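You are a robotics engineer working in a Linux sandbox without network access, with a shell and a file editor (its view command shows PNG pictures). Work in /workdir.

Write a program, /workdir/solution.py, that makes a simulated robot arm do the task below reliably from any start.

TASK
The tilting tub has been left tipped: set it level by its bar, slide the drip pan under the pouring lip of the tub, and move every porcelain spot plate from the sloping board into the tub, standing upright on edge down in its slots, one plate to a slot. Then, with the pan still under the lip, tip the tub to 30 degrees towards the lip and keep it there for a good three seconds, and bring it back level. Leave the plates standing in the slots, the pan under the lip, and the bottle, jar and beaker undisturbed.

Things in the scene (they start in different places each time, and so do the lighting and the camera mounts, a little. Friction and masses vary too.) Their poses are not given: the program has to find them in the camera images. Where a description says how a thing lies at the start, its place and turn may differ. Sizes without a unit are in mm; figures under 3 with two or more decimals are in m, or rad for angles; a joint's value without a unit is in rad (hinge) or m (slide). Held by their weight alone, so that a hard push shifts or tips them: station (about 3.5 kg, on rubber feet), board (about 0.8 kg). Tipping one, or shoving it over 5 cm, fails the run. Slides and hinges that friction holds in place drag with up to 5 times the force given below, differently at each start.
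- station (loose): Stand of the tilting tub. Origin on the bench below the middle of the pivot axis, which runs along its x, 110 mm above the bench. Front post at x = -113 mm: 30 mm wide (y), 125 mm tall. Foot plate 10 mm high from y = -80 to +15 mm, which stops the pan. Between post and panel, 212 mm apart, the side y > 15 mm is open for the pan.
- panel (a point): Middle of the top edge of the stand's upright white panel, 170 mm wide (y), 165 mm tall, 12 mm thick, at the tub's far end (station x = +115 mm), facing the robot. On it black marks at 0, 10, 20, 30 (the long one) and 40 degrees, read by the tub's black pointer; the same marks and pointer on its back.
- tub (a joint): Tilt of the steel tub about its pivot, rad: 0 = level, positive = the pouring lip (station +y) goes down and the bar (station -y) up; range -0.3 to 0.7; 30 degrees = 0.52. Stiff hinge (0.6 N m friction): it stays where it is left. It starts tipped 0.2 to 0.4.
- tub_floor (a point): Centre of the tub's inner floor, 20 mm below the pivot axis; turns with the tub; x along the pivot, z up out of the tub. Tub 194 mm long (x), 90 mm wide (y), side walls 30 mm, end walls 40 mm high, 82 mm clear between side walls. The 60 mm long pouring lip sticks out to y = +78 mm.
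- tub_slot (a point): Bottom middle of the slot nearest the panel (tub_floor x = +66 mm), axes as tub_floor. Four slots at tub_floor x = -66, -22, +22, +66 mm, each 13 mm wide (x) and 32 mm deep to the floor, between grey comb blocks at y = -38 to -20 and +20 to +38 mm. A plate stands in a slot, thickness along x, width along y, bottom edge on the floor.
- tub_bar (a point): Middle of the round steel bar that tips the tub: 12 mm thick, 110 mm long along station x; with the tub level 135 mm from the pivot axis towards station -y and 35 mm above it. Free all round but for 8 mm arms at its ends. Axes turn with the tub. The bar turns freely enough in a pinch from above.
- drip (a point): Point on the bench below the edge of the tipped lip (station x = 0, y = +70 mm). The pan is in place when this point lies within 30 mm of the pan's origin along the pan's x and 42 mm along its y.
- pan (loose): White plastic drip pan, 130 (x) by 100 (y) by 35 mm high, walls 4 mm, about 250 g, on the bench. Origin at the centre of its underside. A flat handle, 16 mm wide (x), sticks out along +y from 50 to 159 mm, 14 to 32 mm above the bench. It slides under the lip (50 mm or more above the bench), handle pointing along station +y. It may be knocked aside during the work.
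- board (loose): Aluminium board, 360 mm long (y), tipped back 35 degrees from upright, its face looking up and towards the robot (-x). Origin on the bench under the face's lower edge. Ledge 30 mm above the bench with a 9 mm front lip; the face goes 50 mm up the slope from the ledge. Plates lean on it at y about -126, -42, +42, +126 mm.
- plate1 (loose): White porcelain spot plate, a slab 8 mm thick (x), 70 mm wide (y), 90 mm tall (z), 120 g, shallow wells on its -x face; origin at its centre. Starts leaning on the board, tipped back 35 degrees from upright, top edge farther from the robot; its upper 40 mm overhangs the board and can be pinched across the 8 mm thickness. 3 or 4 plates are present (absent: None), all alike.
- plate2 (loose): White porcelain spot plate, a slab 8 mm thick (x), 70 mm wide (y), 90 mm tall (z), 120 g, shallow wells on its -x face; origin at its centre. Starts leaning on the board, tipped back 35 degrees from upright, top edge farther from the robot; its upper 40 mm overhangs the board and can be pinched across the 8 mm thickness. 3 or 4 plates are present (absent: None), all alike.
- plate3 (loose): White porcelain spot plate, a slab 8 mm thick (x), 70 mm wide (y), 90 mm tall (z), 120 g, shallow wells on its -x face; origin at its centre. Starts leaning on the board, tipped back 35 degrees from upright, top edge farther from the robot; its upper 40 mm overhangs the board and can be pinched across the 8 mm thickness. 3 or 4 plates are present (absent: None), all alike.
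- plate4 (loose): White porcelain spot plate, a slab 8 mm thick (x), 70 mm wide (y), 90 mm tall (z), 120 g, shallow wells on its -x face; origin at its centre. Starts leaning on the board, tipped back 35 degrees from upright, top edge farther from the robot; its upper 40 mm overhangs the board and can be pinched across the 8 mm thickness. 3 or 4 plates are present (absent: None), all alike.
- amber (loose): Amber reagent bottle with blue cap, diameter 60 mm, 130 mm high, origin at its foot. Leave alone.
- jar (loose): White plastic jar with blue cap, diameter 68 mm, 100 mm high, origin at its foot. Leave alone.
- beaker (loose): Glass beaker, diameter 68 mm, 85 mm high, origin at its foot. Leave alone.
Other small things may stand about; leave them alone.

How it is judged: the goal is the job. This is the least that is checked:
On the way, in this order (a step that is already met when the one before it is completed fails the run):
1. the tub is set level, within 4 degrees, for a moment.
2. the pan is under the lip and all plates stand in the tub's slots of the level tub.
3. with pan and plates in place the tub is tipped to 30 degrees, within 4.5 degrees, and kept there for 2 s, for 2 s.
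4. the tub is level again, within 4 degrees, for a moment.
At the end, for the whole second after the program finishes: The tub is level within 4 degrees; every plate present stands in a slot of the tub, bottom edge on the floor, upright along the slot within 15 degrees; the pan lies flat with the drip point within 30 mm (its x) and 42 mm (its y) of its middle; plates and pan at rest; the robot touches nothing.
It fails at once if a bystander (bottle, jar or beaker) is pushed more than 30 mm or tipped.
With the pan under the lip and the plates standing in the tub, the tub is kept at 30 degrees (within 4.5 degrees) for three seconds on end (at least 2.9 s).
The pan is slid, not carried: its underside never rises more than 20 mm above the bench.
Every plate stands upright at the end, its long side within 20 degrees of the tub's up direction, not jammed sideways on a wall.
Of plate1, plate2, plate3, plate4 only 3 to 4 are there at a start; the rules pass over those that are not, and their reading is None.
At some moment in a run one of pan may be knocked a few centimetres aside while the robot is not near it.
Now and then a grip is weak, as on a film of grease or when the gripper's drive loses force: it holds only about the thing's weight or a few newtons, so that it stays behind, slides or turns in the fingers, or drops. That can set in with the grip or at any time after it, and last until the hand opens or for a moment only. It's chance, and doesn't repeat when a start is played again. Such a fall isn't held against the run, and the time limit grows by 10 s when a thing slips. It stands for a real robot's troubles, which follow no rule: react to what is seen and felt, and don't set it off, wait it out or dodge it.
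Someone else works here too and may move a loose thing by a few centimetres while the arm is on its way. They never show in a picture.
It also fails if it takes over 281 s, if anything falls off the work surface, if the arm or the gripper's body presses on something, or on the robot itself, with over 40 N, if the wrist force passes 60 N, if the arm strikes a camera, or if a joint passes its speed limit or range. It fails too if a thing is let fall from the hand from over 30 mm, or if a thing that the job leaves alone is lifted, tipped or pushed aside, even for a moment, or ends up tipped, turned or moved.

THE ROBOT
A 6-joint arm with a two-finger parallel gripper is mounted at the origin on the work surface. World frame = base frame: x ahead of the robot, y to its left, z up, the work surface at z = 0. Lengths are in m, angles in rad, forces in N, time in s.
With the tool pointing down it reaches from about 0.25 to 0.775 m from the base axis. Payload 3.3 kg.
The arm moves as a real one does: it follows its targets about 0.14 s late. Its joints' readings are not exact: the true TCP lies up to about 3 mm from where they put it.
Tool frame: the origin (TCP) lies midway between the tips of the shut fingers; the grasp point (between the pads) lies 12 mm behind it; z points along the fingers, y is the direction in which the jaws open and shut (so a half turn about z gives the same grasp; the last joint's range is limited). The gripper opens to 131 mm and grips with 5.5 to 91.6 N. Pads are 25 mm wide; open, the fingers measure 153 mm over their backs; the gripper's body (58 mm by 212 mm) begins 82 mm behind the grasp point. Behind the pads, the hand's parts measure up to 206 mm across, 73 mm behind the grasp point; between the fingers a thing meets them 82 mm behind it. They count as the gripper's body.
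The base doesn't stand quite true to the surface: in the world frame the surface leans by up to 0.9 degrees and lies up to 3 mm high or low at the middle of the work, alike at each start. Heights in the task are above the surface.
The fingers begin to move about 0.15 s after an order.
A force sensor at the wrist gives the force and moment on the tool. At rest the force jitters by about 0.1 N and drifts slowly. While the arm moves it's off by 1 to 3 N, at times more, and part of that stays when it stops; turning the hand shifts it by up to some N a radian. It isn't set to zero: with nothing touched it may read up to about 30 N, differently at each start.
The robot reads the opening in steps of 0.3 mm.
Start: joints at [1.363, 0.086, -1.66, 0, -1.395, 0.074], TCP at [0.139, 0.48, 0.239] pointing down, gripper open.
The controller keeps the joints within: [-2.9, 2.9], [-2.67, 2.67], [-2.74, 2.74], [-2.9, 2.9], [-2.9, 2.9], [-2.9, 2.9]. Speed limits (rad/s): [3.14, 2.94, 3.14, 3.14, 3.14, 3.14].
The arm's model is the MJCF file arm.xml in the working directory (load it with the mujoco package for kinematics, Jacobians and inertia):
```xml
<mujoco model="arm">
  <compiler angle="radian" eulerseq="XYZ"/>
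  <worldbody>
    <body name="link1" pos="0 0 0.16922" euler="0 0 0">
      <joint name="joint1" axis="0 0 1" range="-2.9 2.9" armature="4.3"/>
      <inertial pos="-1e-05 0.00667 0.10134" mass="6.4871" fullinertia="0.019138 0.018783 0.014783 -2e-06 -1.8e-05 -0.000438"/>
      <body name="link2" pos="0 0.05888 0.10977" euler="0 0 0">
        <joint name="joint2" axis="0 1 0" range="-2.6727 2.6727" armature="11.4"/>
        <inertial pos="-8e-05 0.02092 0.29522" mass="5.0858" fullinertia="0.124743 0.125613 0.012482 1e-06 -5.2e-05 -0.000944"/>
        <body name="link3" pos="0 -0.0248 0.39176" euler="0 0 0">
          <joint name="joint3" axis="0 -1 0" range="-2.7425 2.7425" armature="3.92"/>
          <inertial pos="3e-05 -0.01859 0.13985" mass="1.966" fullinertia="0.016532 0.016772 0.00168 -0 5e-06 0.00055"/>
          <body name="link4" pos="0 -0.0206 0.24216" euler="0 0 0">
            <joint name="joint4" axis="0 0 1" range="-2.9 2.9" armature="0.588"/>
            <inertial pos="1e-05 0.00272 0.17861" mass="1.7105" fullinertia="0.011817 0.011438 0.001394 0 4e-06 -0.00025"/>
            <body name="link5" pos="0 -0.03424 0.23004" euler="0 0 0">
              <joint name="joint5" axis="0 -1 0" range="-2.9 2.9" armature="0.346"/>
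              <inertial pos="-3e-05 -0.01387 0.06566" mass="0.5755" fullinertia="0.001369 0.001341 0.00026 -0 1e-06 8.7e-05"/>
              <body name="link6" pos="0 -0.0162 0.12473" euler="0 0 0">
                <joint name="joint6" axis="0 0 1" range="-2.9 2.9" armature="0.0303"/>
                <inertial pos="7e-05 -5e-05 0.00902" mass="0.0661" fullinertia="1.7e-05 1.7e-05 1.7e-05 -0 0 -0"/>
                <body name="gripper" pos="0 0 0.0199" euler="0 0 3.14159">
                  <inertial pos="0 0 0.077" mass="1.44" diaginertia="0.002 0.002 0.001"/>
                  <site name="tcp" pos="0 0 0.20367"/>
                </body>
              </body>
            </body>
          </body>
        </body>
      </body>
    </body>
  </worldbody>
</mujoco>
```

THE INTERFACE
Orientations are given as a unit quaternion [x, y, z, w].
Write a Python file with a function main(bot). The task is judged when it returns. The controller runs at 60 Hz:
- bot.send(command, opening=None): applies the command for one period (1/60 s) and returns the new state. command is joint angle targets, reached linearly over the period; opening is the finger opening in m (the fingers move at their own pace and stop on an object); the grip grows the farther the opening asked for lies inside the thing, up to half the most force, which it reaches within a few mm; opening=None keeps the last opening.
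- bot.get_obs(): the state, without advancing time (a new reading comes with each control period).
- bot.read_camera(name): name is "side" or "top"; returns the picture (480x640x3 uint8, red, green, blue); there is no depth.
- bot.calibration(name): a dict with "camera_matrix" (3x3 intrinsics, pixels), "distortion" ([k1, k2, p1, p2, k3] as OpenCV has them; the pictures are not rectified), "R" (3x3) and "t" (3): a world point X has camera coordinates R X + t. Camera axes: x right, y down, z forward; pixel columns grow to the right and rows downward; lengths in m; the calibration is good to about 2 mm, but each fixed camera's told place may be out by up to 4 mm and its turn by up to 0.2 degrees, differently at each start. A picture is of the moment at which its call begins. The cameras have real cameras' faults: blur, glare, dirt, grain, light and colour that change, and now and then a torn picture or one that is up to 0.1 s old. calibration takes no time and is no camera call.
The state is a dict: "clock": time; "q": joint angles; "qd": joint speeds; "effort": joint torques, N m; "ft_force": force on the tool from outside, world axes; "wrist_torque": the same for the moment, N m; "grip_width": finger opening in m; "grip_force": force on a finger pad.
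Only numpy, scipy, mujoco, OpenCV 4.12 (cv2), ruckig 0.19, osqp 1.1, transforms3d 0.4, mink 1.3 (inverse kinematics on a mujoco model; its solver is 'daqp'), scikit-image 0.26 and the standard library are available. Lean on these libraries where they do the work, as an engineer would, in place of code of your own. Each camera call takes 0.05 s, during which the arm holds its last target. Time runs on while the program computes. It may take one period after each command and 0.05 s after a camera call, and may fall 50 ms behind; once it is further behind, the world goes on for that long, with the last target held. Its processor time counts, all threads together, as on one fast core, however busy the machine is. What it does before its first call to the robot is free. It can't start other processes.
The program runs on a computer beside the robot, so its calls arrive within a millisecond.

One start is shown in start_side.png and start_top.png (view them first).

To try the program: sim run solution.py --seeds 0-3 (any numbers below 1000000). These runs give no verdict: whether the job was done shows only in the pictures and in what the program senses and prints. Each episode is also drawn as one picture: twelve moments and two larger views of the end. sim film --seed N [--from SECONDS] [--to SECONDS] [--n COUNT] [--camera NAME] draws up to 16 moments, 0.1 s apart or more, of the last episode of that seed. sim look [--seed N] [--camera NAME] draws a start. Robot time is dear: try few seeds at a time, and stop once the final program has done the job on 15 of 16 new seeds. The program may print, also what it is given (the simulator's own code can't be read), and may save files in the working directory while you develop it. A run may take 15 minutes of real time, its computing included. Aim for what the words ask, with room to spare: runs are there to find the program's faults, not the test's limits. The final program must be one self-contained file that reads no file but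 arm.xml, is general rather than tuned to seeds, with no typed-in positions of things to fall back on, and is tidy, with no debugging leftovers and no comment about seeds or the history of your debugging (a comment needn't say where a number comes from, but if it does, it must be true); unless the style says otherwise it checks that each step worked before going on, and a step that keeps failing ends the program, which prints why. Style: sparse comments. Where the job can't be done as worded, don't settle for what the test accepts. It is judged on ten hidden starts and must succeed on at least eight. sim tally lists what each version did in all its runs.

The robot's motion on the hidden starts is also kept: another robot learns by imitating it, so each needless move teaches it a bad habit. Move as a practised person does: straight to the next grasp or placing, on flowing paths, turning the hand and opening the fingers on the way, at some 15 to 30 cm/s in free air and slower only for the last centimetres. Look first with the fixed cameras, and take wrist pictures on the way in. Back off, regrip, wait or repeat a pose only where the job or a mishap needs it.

View /workdir/start_side.png

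View /workdir/start_top.png

```bash
cd /workdir; ls -la; cat arm.xml; sim --help; sim run --help; sim look --help; sim film --help; nproc; python -V
```

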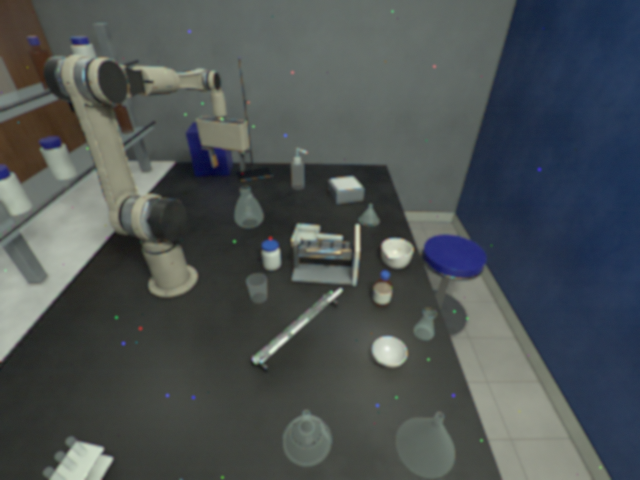

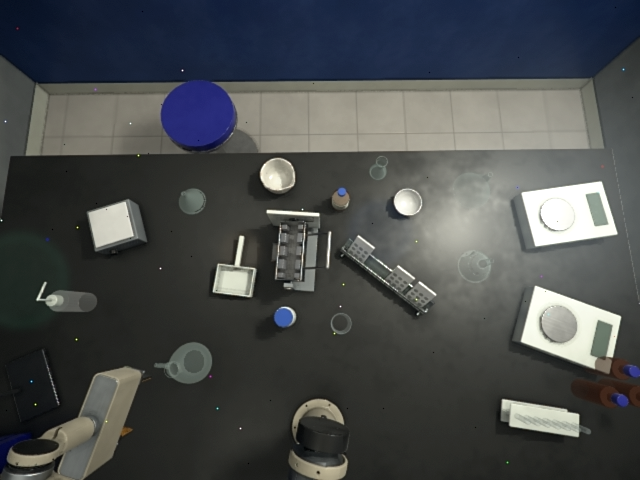

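```text
total 676
drwxr-xr-x  3 agent agent   4096 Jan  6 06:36 .
drwxr-xr-x 23 root  root    4096 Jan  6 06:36 ..
-rw-r--r--  1 agent agent   2087 Jan  1  1970 arm.xml
drwxr-xr-x  2 agent agent   4096 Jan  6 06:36 pics
-rw-r--r--  1 agent agent 334017 Jan  1  1970 start_side.png
-rw-r--r--  1 agent agent 337321 Jan  1  1970 start_top.png
<mujoco model="arm">
  <compiler angle="radian" eulerseq="XYZ"/>
  <worldbody>
    <body name="link1" pos="0 0 0.16922" euler="0 0 0">
      <joint name="joint1" axis="0 0 1" range="-2.9 2.9" armature="4.3"/>
      <inertial pos="-1e-05 0.00667 0.10134" mass="6.4871" fullinertia="0.019138 0.018783 0.014783 -2e-06 -1.8e-05 -0.000438"/>
      <body name="link2" pos="0 0.05888 0.10977" euler="0 0 0">
        <joint name="joint2" axis="0 1 0" range="-2.6727 2.6727" armature="11.4"/>
        <inertial pos="-8e-05 0.02092 0.29522" mass="5.0858" fullinertia="0.124743 0.125613 0.012482 1e-06 -5.2e-05 -0.000944"/>
        <body name="link3" pos="0 -0.0248 0.39176" euler="0 0 0">
          <joint name="joint3" axis="0 -1 0" range="-2.7425 2.7425" armature="3.92"/>
          <inertial pos="3e-05 -0.01859 0.13985" mass="1.966" fullinertia="0.016532 0.016772 0.00168 -0 5e-06 0.00055"/>
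          <body name="link4" pos="0 -0.0206 0.24216" euler="0 0 0">
            <joint name="joint4" axis="0 0 1" range="-2.9 2.9" armature="0.588"/>
            <inertial pos="1e-05 0.00272 0.17861" mass="1.7105" fullinertia="0.011817 0.011438 0.001394 0 4e-06 -0.00025"/>
            <body name="link5" pos="0 -0.03424 0.23004" euler="0 0 0">
              <joint name="joint5" axis="0 -1 0" range="-2.9 2.9" armature="0.346"/>
              <inertial pos="-3e-05 -0.01387 0.06566" mass="0.5755" fullinertia="0.001369 0.001341 0.00026 -0 1e-06 8.7e-05"/>
              <body name="link6" pos="0 -0.0162 0.12473" euler="0 0 0">
                <joint name="joint6" axis="0 0 1" range="-2.9 2.9" armature="0.0303"/>
                <inertial pos="7e-05 -5e-05 0.00902" mass="0.0661" fullinertia="1.7e-05 1.7e-05 1.7e-05 -0 0 -0"/>
                <body name="gripper" pos="0 0 0.0199" euler="0 0 3.14159">
                  <inertial pos="0 0 0.077" mass="1.44" diaginertia="0.002 0.002 0.001"/>
                  <site name="tcp" pos="0 0 0.20367"/>
                </body>
              </body>
            </body>
          </body>
        </body>
      </body>
    </body>
  </worldbody>
</mujoco>usage: sim [-h] {run,look,film,tally} ...

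positional arguments:
  {run,look,film,tally}

options:
  -h, --help            show this help message and exit
usage: sim run [-h] [--seeds SEEDS] [--film] program

positional arguments:
  program

options:
  -h, --help     show this help message and exit
  --seeds SEEDS
  --film
usage: sim look [-h] [--seed SEED] [--camera CAMERA]

options:
  -h, --help       show this help message and exit
  --seed SEED
  --camera CAMERA
usage: sim film [-h] [--seed SEED] [--from START] [--to STOP] [--n N]
                [--camera CAMERA]

options:
  -h, --help       show this help message and exit
  --seed SEED
  --from START
  --to STOP
  --n N
  --camera CAMERA
4
Python 3.13.15
```

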